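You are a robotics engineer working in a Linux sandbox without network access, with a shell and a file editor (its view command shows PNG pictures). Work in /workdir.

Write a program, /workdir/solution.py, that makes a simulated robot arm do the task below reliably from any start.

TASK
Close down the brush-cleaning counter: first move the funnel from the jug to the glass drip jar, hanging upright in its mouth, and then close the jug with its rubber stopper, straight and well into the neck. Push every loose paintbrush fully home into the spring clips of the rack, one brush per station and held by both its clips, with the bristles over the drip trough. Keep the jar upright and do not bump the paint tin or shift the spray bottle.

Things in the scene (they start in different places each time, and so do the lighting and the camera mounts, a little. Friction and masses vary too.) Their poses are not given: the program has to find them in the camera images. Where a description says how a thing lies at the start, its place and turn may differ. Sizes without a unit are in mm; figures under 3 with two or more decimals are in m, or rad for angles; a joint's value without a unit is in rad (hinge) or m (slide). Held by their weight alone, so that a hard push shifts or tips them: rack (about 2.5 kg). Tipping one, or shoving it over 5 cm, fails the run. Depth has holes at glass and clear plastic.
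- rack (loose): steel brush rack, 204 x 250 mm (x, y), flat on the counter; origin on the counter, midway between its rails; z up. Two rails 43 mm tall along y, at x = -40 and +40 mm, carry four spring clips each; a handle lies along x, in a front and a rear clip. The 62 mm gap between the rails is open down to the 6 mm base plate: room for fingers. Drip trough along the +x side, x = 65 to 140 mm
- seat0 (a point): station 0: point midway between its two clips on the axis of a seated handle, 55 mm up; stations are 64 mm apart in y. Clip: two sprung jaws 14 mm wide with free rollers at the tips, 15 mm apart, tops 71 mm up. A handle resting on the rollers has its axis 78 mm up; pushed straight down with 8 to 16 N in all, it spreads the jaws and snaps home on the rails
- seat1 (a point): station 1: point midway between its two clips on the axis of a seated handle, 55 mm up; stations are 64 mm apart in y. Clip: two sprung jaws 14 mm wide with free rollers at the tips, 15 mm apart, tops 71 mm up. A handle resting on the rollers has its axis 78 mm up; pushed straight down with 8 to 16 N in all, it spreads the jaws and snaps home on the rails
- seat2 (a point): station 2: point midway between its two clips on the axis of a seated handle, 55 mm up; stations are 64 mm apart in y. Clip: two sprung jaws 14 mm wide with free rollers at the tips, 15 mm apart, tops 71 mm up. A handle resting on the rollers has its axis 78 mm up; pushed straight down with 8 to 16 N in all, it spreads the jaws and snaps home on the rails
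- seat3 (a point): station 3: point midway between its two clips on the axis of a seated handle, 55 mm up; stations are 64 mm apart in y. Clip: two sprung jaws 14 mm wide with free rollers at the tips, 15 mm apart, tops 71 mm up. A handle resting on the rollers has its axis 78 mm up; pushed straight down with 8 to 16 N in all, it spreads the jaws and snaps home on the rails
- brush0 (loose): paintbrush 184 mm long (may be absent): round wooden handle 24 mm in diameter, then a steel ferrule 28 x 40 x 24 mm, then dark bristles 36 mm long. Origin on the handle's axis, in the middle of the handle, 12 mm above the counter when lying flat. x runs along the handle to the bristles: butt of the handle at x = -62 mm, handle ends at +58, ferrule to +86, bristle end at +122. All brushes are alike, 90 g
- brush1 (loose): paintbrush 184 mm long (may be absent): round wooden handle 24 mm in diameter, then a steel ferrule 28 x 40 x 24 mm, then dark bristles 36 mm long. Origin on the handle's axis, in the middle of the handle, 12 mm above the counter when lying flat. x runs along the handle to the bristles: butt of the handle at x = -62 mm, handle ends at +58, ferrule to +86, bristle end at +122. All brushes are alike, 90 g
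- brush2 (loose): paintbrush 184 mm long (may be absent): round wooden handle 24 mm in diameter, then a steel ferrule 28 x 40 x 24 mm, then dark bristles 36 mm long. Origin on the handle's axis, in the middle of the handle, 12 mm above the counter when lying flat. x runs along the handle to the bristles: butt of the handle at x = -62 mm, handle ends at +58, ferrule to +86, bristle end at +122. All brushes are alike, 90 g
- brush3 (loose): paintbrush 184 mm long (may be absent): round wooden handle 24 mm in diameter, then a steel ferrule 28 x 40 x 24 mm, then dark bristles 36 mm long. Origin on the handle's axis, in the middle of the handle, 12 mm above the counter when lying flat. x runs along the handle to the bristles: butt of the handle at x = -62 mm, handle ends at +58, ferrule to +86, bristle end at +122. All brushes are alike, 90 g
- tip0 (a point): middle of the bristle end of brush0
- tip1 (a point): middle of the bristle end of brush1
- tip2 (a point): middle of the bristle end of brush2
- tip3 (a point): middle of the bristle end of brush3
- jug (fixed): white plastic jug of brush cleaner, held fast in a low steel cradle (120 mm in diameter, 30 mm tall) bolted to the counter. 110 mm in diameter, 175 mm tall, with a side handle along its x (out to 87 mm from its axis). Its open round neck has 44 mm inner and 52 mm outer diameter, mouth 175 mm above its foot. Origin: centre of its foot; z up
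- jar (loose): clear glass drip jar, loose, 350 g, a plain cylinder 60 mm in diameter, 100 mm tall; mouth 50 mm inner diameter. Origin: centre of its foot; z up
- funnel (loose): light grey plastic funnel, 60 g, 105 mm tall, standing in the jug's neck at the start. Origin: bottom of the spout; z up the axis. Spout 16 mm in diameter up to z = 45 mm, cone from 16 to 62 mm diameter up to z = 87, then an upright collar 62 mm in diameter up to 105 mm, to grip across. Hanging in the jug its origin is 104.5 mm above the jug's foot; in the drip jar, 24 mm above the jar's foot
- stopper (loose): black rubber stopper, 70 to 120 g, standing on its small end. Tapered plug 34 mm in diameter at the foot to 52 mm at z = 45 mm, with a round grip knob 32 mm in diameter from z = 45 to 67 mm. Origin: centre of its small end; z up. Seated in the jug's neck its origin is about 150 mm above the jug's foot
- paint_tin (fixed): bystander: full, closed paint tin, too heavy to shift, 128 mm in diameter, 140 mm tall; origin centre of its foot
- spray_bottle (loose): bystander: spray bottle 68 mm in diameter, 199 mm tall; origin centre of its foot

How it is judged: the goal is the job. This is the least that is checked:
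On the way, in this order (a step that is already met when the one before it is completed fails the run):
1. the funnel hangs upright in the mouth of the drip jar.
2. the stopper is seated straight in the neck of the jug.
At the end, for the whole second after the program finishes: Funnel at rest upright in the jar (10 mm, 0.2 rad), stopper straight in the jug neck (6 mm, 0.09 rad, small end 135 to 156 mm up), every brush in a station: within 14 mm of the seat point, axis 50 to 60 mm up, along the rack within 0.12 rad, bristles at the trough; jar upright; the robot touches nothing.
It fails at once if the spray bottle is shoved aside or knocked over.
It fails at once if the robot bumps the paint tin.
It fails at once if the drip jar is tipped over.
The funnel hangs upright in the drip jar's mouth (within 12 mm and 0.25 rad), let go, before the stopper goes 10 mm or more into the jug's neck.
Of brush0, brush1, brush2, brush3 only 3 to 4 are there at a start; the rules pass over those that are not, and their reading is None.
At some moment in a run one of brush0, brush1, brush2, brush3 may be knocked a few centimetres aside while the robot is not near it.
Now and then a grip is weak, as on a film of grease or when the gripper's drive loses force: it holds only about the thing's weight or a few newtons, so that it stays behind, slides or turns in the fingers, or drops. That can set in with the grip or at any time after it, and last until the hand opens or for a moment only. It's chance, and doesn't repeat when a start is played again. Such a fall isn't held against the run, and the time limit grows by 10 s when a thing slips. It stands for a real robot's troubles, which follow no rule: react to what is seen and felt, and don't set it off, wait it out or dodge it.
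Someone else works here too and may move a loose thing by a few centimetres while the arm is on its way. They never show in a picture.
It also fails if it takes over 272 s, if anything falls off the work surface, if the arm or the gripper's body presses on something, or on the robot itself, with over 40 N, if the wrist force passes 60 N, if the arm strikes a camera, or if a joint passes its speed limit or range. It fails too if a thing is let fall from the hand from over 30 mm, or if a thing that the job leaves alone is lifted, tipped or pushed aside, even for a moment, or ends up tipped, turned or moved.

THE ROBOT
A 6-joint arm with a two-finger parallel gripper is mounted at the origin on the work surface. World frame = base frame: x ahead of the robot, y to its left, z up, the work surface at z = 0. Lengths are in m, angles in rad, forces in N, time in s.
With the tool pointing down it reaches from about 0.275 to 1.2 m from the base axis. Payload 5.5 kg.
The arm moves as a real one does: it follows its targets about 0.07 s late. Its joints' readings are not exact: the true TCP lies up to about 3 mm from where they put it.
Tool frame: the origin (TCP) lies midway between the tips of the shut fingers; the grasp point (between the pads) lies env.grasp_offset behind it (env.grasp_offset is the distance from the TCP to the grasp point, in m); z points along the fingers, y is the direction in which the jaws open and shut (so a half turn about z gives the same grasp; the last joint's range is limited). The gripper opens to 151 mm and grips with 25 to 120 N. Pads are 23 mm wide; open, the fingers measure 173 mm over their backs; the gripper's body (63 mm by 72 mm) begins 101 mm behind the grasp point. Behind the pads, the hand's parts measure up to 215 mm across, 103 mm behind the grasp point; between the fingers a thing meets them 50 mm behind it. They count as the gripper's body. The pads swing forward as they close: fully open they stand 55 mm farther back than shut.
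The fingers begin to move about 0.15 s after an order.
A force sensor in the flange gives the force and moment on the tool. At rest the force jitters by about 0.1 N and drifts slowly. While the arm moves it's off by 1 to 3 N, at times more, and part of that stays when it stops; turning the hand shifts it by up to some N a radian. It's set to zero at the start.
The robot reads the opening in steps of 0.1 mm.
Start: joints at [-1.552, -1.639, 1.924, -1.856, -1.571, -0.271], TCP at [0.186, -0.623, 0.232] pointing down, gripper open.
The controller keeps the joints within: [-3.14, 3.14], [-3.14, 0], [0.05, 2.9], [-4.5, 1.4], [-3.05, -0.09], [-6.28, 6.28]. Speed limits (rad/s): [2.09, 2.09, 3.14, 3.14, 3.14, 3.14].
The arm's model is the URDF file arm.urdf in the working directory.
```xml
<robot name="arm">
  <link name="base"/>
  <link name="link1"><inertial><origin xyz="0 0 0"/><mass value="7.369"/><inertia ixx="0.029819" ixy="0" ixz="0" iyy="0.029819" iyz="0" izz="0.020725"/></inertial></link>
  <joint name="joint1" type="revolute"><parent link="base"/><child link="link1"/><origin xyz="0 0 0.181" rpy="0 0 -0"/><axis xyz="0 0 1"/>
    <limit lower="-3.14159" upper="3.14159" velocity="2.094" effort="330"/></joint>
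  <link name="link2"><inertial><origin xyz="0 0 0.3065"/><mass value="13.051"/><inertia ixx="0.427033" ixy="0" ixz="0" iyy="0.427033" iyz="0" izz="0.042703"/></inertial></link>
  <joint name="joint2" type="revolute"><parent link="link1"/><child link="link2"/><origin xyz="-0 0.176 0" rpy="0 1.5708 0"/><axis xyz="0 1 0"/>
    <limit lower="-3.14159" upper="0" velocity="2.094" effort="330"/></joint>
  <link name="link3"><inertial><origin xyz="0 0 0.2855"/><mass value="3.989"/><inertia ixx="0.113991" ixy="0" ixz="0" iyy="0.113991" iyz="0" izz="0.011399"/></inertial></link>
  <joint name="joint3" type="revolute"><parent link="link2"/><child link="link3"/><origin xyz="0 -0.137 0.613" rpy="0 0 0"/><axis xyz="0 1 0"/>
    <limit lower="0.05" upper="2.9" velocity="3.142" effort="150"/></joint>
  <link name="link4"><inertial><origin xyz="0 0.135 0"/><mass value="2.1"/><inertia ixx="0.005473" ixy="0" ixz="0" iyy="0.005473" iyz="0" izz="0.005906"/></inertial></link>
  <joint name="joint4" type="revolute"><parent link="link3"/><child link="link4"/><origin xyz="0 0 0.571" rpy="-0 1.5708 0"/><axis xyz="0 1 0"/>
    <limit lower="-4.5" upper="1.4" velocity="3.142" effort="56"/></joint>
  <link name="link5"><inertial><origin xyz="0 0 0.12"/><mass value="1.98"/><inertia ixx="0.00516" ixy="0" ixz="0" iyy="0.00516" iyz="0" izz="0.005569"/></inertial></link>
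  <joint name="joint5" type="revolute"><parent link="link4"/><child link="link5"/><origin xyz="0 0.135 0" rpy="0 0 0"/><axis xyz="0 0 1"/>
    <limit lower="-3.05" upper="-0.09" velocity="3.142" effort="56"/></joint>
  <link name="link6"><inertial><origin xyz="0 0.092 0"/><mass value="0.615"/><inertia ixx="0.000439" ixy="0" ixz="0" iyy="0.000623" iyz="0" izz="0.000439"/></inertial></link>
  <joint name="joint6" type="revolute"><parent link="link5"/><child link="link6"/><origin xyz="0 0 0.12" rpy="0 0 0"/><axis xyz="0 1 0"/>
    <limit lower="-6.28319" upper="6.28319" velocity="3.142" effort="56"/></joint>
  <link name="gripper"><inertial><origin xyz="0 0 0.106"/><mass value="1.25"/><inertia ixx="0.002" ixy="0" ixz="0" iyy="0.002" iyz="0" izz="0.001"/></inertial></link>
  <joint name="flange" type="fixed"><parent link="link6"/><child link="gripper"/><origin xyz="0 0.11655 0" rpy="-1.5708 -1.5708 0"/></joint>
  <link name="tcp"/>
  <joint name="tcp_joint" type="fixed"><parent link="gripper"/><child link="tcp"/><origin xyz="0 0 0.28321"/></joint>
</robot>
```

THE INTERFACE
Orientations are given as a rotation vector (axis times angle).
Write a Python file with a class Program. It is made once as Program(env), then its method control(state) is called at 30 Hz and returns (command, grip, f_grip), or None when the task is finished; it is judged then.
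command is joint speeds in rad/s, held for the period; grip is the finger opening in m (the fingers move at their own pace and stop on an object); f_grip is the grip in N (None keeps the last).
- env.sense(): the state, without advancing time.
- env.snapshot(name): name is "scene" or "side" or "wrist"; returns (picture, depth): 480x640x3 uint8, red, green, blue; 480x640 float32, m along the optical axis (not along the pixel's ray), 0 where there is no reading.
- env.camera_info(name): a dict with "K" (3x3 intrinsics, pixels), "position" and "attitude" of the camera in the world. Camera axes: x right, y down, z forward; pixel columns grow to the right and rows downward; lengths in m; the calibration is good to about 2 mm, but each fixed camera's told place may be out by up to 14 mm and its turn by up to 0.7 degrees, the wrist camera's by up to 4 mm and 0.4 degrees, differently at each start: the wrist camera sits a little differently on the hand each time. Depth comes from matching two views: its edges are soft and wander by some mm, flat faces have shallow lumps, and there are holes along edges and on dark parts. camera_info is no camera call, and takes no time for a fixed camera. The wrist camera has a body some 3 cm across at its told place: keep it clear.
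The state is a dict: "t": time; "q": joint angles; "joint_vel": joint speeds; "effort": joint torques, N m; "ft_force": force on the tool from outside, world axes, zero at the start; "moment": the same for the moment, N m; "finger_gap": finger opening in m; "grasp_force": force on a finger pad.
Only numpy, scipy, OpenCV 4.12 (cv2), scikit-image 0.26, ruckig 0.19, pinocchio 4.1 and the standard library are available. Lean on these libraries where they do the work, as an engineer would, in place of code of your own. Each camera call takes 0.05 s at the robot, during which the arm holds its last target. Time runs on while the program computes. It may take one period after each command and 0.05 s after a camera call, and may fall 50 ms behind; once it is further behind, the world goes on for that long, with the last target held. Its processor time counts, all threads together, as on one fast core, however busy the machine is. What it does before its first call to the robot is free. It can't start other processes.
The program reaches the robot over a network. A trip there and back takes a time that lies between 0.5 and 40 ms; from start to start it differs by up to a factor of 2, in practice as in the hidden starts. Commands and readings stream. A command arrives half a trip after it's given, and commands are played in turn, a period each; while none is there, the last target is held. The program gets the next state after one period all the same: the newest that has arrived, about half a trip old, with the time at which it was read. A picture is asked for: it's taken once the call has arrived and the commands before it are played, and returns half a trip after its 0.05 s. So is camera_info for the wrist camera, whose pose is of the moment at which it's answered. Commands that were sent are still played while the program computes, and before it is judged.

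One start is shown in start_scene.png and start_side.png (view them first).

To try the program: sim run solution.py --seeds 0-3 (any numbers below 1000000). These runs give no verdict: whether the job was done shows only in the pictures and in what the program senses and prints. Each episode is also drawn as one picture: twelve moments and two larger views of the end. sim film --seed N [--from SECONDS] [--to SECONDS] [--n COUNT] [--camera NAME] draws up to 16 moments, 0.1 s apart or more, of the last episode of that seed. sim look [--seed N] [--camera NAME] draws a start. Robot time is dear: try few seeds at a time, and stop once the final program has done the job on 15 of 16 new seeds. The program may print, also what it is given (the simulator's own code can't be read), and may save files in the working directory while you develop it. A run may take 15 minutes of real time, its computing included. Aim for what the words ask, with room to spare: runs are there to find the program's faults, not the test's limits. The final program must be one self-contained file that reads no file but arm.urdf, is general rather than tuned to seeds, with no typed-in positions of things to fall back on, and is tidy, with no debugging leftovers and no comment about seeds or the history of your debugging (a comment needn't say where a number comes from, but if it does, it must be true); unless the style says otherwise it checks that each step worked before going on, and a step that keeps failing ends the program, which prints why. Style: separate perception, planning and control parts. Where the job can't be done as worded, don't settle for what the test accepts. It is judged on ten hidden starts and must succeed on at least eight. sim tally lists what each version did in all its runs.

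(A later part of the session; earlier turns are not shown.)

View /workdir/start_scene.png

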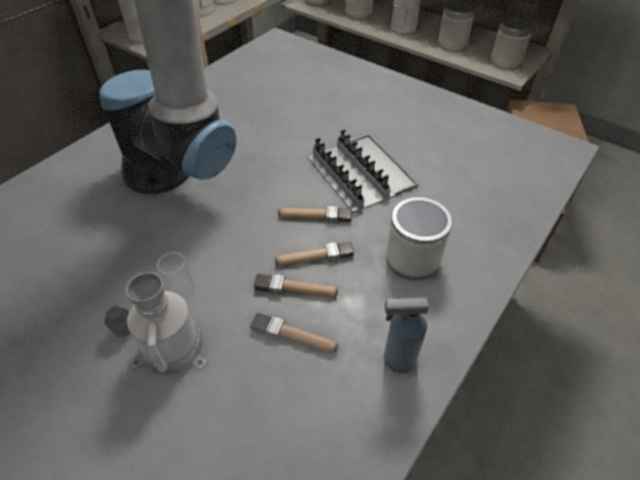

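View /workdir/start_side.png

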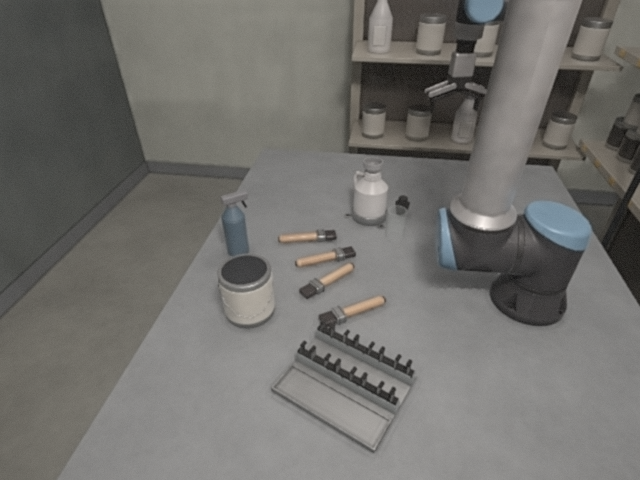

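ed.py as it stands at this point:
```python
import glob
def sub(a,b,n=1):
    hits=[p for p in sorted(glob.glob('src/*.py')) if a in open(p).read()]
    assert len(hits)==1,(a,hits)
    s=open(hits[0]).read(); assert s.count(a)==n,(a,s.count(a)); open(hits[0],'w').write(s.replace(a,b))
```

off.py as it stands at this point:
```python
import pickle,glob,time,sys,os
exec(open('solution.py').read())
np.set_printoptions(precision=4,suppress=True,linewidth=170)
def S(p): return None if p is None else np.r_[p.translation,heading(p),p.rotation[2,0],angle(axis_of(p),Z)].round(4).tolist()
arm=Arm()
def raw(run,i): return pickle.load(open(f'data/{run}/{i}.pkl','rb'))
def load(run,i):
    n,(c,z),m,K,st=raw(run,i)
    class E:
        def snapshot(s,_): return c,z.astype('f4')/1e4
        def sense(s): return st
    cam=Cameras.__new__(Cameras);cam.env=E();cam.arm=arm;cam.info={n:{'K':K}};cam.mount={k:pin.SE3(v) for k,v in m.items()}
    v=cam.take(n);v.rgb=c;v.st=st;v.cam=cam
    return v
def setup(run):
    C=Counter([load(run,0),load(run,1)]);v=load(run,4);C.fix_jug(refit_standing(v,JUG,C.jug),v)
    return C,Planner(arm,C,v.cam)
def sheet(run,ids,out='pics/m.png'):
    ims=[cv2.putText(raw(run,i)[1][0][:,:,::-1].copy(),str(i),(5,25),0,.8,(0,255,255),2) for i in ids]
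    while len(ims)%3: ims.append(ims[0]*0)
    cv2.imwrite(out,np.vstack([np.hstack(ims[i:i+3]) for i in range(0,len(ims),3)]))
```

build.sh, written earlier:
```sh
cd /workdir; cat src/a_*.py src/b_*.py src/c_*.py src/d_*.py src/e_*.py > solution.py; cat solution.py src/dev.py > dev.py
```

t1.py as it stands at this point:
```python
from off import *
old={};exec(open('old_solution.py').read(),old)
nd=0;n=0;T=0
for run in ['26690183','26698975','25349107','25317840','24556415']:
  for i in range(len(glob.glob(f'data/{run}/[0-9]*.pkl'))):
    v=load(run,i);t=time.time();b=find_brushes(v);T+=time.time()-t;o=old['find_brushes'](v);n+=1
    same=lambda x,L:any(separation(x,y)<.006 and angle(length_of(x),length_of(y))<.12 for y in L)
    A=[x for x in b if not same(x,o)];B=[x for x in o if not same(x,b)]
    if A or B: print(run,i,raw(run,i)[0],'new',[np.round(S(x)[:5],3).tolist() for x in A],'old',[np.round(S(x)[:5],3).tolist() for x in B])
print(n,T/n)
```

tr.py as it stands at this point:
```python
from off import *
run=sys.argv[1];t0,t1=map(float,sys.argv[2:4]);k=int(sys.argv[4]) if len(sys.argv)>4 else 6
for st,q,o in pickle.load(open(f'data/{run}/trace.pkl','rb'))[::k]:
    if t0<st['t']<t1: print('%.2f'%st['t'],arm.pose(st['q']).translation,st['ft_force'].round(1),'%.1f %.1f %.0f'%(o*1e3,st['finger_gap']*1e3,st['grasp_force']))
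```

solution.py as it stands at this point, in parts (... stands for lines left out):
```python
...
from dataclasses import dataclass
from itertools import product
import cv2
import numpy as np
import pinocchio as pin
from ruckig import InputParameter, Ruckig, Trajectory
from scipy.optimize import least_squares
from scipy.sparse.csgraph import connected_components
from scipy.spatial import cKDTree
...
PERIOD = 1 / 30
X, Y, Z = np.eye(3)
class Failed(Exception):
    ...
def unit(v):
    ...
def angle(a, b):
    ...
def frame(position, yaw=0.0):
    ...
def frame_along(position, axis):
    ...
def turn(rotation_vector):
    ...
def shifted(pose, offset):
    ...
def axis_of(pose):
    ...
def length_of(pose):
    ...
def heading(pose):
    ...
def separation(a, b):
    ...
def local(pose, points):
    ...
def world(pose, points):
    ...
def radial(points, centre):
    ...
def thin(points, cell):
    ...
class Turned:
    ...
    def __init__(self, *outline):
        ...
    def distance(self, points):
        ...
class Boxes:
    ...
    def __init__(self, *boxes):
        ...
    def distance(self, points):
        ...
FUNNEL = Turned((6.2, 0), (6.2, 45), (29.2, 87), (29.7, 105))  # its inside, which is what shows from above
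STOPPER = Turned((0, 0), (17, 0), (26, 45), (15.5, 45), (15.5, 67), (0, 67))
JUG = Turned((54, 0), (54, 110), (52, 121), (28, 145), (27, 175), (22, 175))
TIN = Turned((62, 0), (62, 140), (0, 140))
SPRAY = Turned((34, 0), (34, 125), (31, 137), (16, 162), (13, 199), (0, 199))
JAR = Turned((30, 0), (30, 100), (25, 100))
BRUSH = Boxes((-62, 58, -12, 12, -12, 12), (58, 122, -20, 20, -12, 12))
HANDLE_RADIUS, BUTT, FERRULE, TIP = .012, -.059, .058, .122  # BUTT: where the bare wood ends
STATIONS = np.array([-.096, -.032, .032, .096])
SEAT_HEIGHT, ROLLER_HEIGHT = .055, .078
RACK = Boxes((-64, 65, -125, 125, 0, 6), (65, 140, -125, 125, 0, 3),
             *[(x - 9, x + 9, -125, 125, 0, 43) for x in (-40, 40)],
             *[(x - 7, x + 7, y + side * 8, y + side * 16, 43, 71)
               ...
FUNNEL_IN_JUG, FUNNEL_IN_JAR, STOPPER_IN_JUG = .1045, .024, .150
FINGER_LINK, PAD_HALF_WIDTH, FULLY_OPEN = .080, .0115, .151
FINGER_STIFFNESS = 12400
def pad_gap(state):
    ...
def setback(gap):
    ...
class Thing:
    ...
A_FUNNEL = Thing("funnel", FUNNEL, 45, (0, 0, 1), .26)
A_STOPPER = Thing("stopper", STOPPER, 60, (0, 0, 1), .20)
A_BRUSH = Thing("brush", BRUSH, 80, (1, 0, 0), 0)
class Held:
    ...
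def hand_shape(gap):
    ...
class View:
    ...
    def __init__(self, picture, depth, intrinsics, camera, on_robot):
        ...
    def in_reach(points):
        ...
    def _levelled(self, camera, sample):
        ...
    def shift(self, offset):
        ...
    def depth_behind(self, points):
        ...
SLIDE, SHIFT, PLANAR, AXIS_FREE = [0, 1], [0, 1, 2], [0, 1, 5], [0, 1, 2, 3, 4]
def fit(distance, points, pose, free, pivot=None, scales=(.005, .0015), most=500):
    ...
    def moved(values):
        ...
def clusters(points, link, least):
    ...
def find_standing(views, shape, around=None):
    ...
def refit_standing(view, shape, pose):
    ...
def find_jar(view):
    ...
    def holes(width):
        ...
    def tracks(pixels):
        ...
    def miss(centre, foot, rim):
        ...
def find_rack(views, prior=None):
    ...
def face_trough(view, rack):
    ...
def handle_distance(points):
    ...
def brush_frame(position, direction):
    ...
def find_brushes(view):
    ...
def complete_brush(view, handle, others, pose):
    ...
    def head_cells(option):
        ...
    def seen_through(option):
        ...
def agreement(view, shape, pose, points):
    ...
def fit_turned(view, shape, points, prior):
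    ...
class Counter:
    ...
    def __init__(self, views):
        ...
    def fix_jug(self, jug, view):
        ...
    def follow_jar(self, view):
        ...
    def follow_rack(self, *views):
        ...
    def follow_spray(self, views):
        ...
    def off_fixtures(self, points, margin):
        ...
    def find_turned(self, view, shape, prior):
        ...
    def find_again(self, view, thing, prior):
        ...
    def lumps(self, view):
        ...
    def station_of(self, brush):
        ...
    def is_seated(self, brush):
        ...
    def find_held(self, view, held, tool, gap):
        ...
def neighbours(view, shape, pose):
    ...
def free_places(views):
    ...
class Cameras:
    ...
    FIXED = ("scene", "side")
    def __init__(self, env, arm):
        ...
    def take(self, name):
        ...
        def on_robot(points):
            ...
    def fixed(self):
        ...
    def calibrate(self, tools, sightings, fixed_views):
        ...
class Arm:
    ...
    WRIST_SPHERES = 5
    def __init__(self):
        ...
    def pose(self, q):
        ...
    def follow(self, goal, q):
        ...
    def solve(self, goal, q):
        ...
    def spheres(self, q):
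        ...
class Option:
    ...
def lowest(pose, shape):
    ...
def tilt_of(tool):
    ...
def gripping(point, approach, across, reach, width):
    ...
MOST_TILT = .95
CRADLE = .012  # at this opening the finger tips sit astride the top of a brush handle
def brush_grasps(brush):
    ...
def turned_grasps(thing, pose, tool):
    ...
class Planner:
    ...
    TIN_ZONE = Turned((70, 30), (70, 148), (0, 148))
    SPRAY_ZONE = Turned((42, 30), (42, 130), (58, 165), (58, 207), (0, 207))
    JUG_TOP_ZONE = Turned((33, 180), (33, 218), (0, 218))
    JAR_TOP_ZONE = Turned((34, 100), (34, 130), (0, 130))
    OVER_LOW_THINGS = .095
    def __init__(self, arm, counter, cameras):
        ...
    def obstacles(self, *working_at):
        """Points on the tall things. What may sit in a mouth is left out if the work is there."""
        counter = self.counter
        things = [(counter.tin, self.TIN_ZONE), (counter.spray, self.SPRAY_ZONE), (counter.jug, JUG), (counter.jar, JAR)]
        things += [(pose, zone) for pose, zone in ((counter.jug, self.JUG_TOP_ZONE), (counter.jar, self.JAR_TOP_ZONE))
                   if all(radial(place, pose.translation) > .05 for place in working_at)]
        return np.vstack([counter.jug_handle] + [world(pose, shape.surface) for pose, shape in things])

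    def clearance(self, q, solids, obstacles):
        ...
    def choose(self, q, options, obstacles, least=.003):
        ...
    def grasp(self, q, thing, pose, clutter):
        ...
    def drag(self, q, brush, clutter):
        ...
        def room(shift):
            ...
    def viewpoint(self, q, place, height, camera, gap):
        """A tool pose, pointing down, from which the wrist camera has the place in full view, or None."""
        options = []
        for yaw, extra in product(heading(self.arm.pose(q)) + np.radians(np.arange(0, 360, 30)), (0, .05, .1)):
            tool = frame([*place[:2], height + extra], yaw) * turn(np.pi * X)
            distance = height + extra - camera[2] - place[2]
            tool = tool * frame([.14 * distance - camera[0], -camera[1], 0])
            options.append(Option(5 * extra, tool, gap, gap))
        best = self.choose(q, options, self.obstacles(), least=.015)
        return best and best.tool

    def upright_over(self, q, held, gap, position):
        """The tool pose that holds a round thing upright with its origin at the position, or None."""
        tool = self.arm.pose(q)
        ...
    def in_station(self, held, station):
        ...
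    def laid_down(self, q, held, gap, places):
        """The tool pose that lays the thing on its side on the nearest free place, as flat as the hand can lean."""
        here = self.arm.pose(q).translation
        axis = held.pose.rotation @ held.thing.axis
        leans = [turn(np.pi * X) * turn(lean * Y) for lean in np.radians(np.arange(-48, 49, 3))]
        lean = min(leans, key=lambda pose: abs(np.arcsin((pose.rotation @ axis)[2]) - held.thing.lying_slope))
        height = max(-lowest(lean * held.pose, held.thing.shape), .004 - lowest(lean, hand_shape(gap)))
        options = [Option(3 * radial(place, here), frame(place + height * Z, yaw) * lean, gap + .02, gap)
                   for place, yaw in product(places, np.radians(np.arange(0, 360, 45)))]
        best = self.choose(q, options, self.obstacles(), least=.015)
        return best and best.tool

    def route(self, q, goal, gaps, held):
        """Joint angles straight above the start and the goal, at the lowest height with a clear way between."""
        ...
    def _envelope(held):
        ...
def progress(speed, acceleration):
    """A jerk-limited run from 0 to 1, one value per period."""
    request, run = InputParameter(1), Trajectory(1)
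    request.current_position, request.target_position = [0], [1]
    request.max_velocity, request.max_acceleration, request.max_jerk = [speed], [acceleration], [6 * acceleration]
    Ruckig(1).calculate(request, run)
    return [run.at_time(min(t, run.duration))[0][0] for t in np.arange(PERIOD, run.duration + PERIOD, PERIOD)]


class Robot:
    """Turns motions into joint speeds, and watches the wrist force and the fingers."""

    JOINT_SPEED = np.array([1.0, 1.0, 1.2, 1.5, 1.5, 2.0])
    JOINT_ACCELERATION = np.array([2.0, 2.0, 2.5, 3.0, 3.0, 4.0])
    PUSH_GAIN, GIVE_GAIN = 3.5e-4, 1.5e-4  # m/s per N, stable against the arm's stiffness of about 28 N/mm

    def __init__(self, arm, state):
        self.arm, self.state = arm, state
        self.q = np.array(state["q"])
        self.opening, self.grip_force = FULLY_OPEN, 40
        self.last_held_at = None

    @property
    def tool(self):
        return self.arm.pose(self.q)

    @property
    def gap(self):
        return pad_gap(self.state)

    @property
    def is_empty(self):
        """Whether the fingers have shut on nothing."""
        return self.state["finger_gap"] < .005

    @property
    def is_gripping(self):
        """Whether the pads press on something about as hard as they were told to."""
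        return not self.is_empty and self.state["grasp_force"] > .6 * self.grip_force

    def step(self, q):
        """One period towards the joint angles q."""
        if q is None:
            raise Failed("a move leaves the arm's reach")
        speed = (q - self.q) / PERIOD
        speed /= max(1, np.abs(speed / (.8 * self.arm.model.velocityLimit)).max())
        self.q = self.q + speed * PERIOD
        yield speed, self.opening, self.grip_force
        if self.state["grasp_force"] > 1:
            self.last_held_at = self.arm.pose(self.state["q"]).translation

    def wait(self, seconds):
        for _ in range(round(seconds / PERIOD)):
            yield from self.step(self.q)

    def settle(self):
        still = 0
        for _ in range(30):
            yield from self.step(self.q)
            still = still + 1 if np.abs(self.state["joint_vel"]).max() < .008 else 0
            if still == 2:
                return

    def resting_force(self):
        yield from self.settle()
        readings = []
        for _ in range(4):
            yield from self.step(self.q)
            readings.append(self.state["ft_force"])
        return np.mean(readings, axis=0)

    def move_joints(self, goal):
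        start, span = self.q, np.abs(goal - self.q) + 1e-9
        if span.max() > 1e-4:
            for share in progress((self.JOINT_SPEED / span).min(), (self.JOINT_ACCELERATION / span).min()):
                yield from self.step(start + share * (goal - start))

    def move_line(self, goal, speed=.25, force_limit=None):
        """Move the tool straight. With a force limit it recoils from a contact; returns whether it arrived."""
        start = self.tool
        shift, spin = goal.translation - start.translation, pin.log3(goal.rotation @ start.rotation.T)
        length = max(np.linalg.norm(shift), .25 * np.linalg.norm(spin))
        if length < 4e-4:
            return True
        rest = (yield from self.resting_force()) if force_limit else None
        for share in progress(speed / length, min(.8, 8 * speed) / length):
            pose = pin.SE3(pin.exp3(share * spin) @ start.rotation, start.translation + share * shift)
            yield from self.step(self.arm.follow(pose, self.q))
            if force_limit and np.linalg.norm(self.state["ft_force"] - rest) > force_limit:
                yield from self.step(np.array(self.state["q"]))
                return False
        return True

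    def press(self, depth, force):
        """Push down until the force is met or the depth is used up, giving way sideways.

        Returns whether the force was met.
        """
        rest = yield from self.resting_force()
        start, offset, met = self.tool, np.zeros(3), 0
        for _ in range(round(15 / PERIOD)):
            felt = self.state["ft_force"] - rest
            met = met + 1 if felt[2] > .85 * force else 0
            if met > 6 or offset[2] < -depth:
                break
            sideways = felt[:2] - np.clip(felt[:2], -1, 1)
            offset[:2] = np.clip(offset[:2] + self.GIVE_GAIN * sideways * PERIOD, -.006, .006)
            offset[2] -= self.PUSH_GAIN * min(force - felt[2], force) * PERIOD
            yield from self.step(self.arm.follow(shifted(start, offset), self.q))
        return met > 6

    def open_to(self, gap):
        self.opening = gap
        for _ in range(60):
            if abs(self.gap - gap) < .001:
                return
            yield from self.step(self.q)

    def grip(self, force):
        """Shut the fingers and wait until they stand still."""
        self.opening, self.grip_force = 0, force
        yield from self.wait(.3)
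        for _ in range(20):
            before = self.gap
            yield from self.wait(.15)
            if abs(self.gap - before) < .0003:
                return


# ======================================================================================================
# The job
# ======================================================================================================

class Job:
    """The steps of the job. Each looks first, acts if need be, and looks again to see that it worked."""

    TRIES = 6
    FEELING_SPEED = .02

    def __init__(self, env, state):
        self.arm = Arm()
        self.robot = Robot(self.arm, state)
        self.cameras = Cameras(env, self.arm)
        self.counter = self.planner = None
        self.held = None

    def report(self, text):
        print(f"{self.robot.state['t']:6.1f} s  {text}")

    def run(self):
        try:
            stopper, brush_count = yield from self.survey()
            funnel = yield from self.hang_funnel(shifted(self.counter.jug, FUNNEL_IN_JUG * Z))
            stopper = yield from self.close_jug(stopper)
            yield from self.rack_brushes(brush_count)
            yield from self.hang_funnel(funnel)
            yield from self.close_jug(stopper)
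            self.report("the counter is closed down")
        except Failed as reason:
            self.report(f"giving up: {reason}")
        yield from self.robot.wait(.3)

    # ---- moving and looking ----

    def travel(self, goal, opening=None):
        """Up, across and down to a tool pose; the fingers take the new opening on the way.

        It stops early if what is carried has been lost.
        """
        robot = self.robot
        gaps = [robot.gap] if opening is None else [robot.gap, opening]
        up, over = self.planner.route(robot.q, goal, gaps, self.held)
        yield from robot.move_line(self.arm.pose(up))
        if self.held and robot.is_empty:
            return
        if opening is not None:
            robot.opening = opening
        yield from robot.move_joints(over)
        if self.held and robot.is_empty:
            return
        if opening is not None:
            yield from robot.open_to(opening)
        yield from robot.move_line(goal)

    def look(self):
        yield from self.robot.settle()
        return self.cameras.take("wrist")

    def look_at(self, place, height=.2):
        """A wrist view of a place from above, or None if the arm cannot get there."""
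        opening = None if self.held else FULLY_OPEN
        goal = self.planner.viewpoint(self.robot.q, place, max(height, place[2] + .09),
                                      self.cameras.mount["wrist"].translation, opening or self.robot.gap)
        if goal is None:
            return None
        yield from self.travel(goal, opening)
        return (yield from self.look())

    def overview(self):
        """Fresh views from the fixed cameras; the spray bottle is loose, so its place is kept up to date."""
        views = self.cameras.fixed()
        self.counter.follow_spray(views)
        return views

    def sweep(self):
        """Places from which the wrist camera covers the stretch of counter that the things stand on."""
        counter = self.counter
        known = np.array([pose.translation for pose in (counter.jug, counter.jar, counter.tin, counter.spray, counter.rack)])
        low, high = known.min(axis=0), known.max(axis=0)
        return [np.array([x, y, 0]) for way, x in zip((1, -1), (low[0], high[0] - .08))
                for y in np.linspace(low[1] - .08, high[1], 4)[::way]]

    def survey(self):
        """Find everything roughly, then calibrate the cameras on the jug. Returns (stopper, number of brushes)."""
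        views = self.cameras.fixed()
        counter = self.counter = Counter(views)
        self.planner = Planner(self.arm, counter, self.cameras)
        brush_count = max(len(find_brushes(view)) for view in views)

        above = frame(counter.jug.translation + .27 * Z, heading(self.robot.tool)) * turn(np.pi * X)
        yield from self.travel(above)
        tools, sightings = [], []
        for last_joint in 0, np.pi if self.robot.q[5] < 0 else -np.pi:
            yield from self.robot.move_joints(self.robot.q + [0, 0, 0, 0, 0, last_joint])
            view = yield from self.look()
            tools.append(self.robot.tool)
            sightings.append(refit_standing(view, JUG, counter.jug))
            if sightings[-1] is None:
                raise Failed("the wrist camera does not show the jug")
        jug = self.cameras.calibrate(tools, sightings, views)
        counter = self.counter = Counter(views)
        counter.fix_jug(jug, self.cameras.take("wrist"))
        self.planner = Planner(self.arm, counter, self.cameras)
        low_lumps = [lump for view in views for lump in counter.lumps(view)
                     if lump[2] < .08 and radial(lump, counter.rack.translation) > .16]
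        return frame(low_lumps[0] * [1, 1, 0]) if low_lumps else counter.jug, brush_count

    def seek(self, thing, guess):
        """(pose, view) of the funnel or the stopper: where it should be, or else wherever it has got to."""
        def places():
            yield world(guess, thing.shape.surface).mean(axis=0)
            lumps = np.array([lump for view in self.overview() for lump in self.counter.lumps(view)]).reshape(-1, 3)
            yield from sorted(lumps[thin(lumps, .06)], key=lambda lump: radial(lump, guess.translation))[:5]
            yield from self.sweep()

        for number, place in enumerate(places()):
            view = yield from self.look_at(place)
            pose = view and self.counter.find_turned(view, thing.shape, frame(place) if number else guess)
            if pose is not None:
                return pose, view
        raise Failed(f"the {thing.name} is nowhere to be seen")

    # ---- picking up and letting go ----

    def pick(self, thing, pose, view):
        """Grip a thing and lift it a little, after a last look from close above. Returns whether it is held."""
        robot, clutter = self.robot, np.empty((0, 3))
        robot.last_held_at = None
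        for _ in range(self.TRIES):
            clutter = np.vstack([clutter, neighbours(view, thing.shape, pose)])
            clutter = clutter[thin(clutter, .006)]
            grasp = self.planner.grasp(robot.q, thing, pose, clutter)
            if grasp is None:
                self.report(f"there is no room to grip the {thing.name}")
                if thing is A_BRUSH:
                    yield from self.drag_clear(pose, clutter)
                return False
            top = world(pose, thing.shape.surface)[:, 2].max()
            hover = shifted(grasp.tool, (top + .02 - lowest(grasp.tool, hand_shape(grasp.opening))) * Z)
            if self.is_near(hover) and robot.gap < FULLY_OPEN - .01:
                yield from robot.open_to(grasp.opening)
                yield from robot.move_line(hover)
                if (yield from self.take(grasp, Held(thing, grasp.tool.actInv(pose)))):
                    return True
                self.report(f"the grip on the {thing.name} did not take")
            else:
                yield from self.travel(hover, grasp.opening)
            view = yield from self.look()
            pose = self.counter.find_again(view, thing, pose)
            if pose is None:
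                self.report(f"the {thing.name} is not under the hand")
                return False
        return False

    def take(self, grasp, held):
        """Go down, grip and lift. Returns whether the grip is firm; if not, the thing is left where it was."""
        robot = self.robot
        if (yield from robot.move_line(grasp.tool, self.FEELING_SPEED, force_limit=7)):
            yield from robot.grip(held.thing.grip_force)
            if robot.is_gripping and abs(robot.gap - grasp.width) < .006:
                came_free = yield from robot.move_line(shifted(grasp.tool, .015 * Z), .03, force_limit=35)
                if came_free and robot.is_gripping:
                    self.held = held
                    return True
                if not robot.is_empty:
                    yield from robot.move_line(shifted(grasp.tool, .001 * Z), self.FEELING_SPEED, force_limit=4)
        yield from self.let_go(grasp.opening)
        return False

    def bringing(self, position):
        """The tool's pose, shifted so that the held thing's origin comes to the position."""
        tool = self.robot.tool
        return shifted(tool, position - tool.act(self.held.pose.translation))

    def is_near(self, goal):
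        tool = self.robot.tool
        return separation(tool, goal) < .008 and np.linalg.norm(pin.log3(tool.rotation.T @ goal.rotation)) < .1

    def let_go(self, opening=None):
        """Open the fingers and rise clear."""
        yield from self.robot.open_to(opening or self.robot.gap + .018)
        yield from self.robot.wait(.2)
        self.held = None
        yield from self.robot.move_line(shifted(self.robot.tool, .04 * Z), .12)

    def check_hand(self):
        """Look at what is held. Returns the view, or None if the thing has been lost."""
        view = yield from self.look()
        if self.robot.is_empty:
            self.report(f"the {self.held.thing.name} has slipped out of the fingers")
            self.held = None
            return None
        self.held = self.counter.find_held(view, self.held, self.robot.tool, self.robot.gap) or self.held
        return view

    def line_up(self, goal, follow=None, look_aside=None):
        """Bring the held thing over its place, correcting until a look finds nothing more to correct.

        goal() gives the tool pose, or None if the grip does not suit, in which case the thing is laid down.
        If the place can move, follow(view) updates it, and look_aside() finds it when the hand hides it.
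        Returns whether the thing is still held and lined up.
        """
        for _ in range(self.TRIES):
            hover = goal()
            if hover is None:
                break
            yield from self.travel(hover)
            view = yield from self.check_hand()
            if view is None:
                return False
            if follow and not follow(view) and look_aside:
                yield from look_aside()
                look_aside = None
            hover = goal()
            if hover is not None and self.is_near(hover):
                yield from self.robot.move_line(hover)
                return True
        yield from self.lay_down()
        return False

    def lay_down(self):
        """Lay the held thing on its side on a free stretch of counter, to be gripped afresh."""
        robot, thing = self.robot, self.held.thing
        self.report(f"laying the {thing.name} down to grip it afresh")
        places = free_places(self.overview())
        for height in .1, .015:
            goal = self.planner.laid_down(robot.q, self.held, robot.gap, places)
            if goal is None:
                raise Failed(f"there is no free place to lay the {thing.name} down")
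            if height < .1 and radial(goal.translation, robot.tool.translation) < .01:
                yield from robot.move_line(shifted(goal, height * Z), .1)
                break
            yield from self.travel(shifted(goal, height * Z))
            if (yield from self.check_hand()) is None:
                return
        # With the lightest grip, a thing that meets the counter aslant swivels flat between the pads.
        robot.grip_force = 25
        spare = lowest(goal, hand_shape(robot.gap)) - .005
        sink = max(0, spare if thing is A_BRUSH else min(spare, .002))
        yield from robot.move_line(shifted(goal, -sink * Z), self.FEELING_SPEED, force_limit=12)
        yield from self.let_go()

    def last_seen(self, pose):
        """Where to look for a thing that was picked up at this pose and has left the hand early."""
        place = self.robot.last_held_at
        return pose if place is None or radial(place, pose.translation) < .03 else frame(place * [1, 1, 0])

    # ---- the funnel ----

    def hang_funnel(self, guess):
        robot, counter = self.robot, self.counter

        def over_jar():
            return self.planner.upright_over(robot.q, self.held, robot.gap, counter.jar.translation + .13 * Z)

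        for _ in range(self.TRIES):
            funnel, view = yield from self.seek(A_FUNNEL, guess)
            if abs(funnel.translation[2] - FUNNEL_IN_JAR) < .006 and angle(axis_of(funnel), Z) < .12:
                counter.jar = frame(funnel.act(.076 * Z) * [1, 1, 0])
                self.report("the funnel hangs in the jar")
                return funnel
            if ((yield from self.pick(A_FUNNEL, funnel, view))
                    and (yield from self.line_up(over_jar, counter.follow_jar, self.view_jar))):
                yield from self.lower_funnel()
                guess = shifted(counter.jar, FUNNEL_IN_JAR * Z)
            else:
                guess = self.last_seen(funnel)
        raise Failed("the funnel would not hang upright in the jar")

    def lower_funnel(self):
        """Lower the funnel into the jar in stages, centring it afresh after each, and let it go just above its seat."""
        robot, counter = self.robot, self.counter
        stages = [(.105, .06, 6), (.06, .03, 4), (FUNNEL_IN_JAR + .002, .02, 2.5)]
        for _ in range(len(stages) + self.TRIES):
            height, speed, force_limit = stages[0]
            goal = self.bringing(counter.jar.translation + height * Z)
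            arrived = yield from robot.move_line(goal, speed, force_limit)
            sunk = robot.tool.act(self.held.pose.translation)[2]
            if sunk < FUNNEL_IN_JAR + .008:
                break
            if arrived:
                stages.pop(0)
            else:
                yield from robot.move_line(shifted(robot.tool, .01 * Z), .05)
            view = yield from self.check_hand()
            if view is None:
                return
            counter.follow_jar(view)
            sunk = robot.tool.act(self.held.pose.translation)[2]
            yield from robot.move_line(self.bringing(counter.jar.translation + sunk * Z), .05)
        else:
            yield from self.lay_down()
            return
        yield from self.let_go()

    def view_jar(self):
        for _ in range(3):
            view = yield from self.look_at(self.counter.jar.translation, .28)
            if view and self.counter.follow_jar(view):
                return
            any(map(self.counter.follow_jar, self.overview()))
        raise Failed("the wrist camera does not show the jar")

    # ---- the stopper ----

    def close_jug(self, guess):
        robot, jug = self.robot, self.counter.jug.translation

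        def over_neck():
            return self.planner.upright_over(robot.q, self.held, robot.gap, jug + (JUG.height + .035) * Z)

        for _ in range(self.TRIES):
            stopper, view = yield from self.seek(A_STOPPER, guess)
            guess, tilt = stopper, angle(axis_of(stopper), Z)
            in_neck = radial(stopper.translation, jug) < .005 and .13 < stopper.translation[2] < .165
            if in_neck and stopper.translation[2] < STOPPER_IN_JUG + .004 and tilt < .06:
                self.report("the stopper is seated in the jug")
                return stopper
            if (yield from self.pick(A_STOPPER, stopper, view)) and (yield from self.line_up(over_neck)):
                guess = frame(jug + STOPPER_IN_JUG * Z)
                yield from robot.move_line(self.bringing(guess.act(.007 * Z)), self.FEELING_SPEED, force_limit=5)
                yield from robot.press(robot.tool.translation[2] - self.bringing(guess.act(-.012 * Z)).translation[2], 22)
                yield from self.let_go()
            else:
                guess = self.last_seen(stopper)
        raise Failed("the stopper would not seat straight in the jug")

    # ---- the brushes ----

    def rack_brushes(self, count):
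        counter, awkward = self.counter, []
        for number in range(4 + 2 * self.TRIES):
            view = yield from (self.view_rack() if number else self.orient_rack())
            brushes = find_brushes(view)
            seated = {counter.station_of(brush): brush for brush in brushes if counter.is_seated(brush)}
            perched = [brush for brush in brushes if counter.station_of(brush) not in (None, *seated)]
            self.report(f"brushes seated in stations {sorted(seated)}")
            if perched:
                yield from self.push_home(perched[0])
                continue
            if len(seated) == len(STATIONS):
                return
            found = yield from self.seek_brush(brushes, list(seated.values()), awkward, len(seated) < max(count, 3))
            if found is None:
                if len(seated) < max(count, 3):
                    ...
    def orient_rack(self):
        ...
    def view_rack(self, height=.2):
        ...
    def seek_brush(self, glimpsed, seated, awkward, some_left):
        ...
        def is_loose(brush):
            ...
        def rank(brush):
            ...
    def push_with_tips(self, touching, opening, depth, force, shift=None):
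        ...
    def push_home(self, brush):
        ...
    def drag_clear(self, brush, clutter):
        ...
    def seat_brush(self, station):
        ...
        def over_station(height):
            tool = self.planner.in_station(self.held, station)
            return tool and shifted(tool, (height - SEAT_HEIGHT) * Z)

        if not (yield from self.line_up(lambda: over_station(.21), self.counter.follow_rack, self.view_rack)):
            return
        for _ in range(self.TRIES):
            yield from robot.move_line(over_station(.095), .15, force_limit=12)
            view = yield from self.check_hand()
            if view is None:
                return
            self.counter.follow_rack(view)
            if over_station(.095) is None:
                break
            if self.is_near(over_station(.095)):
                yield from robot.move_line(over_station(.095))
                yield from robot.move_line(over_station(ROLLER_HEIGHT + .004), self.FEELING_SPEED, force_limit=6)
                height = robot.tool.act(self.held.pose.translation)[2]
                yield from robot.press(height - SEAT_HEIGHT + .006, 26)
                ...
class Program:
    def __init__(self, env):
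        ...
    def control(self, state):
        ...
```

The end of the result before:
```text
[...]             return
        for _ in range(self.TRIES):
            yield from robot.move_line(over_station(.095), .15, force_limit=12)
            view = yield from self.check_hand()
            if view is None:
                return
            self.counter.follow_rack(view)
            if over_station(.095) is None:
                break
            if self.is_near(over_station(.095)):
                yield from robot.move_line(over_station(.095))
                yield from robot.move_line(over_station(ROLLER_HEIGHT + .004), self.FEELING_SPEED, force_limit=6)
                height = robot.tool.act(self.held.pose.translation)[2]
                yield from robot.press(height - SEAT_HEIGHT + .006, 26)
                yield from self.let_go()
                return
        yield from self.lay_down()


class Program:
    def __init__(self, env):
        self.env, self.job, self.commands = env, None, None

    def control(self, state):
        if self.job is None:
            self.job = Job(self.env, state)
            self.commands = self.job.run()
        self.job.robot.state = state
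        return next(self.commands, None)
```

```bash
cd /workdir; python - <<'E'
from ed import sub
p='src/e_job.py';s=open(p).read()
a=s.index('    def lay_down');b=s.index('        # With the lightest')
s=s[:a]+'''    def lay_down(self):
        """Lay the held thing on its side on a free stretch of counter, to be gripped afresh."""
        robot, thing = self.robot, self.held.thing
        self.report(f"laying the {thing.name} down to grip it afresh")
        goal = self.planner.laid_down(robot.q, self.held, robot.gap, free_places(self.overview()))
        yield from self.travel(shifted(goal, .1 * Z))
        if (yield from self.check_hand()) is None:
            return
        goal = self.planner.laid_down(robot.q, self.held, robot.gap, [goal.translation * [1, 1, 0]])
        yield from robot.move_line(shifted(goal, .015 * Z), .1)
'''+s[b:]
a=s.index('    def close_jug');b=s.index('    # ---- the brushes')
s=s[:a]+'''    def close_jug(self, guess):
        jug = self.counter.jug.translation
        for _ in range(self.TRIES):
            stopper, view = yield from self.seek(A_STOPPER, guess)
            in_neck = radial(stopper.translation, jug) < .005 and -.012 < stopper.translation[2] - STOPPER_IN_JUG < .004
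            if in_neck and angle(axis_of(stopper), Z) < .06:
                self.report("the stopper is seated in the jug")
                return stopper
            if (yield from self.pick(A_STOPPER, stopper, view)) and (yield from self.push_stopper_in()):
                guess = frame(jug + STOPPER_IN_JUG * Z)
            else:
                guess = self.last_seen(stopper)
        raise Failed("the stopper would not seat straight in the jug")

    def push_stopper_in(self):
        """Press the held stopper into the neck. Returns whether it was let go there."""
        robot, jug = self.robot, self.counter.jug.translation

        def over_neck():
            return self.planner.upright_over(robot.q, self.held, robot.gap, jug + (JUG.height + .035) * Z)

        for _ in range(3):
            if not (yield from self.line_up(over_neck)):
                return False
            near_seat = self.bringing(jug + (STOPPER_IN_JUG + .007) * Z)
            yield from robot.move_line(near_seat, self.FEELING_SPEED, force_limit=5)
            yield from robot.press(self.held_height() - STOPPER_IN_JUG + .012, 22)
            if self.held_height() < JUG.height - .012:
                yield from self.let_go()
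                return True
            self.report("the stopper caught on the rim")
        yield from self.lay_down()
        return False

'''+s[b:]
open(p,'w').write(s)
sub('''    def bringing(self, position):''','''    def held_height(self):
        return self.robot.tool.act(self.held.pose.translation)[2]

    def bringing(self, position):''')
sub('''            sunk = robot.tool.act(self.held.pose.translation)[2]
            if sunk < FUNNEL''','''            if self.held_height() < FUNNEL''')
sub('''            sunk = robot.tool.act(self.held.pose.translation)[2]
            yield from robot.move_line(self.bringing(counter.jar.translation + sunk * Z), .05)''','''            yield from robot.move_line(self.bringing(counter.jar.translation + self.held_height() * Z), .05)''')
sub('''                height = robot.tool.act(self.held.pose.translation)[2]
                yield from robot.press(height - SEAT''','''                yield from robot.press(self.held_height() - SEAT''')
sub('''        best = self.choose(q, options, self.obstacles(), least=.015)
        return best and best.tool

    def route''','''        best = self.choose(q, options, self.obstacles(), least=.015)
        if best is None:
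            raise Failed(f"there is no free place to lay the {held.thing.name} down")
        return best.tool

    def route''')
sub('''            any(map(self.counter.follow_jar, self.overview()))
''','''            for view in self.overview():
                self.counter.follow_jar(view)
''')
sub('''        known = np.array([pose.translation for pose in (counter.jug, counter.jar, counter.tin, counter.spray, counter.rack)])
''','''        things = counter.jug, counter.jar, counter.tin, counter.spray, counter.rack
        known = np.array([pose.translation for pose in things])
''')
sub('''(counter.spray, self.SPRAY_ZONE), (counter.jug, JUG), (counter.jar, JAR)]''','''(counter.spray, self.SPRAY_ZONE),
                  (counter.jug, JUG), (counter.jar, JAR)]''')
E
sh build.sh; awk 'length>120' solution.py; cat > t3.py <<'E'
from off import *
SP=Turned((34,0),(34,137),(16,162),(50,185),(50,199),(0,199))
for run in ['24612184','24556415','25157542','25349107','25163006','25317840','26690183','26698975','26723304','25737113']:
    n=len(glob.glob(f'data/{run}/[0-9]*.pkl'));fx=[i for i in range(5,n) if raw(run,i)[0]=='scene']
    v0,v1=load(run,fx[0]),load(run,fx[-1])
    tin=find_standing([v0],TIN);s0=find_standing([v0],SPRAY);s1=find_standing([v1],SPRAY,around=s0)
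    A=world(tin,TIN.surface);B=world(s0,SP.surface);m=[9,9]
    for st,q,o in pickle.load(open(f'data/{run}/trace.pkl','rb'))[::3]:
        T=arm.pose(st['q']);h=hand_shape(pad_gap(st))
        for k,Pp in enumerate((A,B)):
            if radial(T.translation,Pp[0])<.35: m[k]=min(m[k],h.distance(local(T,Pp[::2])).min())
    print(run,np.round(m,3),s1 and round(separation(s0,s1),4))
E
python t3.py
```

```bash
cd /workdir; time sim run solution.py --seeds 100-103
```

```text
24612184 [0.053 0.144] 0.0016
24556415 [0.07  0.066] 0.0008
25157542 [0.114 0.089] 0.0005
25349107 [0.02  0.082] 0.0004
25163006 [0.077 0.067] 0.0003
25317840 [0.078 0.091] 0.0005
26690183 [0.075 0.058] 0.0009
26698975 [0.061 0.046] 0.001
26723304 [0.061 0.048] 0.0006
25737113 [0.057 0.054] 0.0001
```

```text
seed 100: ran (122.17 s, 6.91 s of it while the program computed)
  peaks (forces smoothed over 0.04 s; joint_speed as a share of its limit): {'wrist_N': 24.93, 'joint_speed': 0.63}; upsets: ['brush3 knocked at 7.9 s']
  printed:
      24.9 s  the funnel hangs in the jar
      43.8 s  the stopper is seated in the jug
      46.5 s  brushes seated in stations []
      70.0 s  brushes seated in stations [0]
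      92.5 s  brushes seated in stations [0, 1]
     116.0 s  brushes seated in stations [0, 1, 2]
     118.4 s  the funnel hangs in the jar
     120.3 s  the stopper is seated in the jug
     120.3 s  the counter is closed down
seed 101: ran (131.05 s, 7.48 s of it while the program computed)
  peaks (forces smoothed over 0.04 s; joint_speed as a share of its limit): {'wrist_N': 25.19, 'joint_speed': 0.63}; upsets: ['brush0 knocked at 29.5 s']
  printed:
      25.4 s  the funnel hangs in the jar
      44.2 s  the stopper is seated in the jug
      46.7 s  brushes seated in stations []
      70.3 s  brushes seated in stations [0]
      81.5 s  the grip on the brush did not take
      99.9 s  brushes seated in stations [0, 1]
     124.1 s  brushes seated in stations [0, 1, 2]
     127.0 s  the funnel hangs in the jar
     129.3 s  the stopper is seated in the jug
     129.3 s  the counter is closed down
seed 102: ran (166.06 s, 10.12 s of it while the program computed)
  peaks (forces smoothed over 0.04 s; joint_speed as a share of its limit): {'wrist_N': 24.8, 'joint_speed': 0.63}; upsets: ['brush2 knocked at 10.5 s', 'jar was moved 26 mm at 23.4 s']
  printed:
      16.1 s  the grip on the funnel did not take
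      34.6 s  the funnel hangs in the jar
      45.3 s  the grip on the stopper did not take
      61.1 s  the stopper is seated in the jug
      63.6 s  brushes seated in stations []
      86.5 s  brushes seated in stations [0]
     111.2 s  brushes seated in stations [0, 1]
     135.5 s  brushes seated in stations [0, 1, 2]
     159.5 s  brushes seated in stations [0, 1, 2, 3]
     161.9 s  the funnel hangs in the jar
     164.3 s  the stopper is seated in the jug
     164.3 s  the counter is closed down
seed 103: ran (126.53 s, 7.63 s of it while the program computed)
  peaks (forces smoothed over 0.04 s; joint_speed as a share of its limit): {'wrist_N': 24.7, 'joint_speed': 0.63}; upsets: ['jar was moved 18 mm at 10.5 s', 'brush1 knocked at 22.6 s']
  printed:
      26.7 s  the funnel hangs in the jar
      45.5 s  the stopper is seated in the jug
      48.2 s  brushes seated in stations []
      72.0 s  brushes seated in stations [0]
      95.8 s  brushes seated in stations [0, 1]
     118.9 s  brushes seated in stations [0, 1, 2]
     122.7 s  the funnel hangs in the jar
     124.8 s  the stopper is seated in the jug
     124.8 s  the counter is closed down
seed 100 drawn, picture: /workdir/pics/film_33_100.png
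seed 101 drawn, picture: /workdir/pics/film_33_101.png
seed 102 drawn, picture: /workdir/pics/film_33_102.png
seed 103 drawn, picture: /workdir/pics/film_33_103.png
4 run

real	7m54.124s
user	0m0.028s
sys	0m0.004s
```

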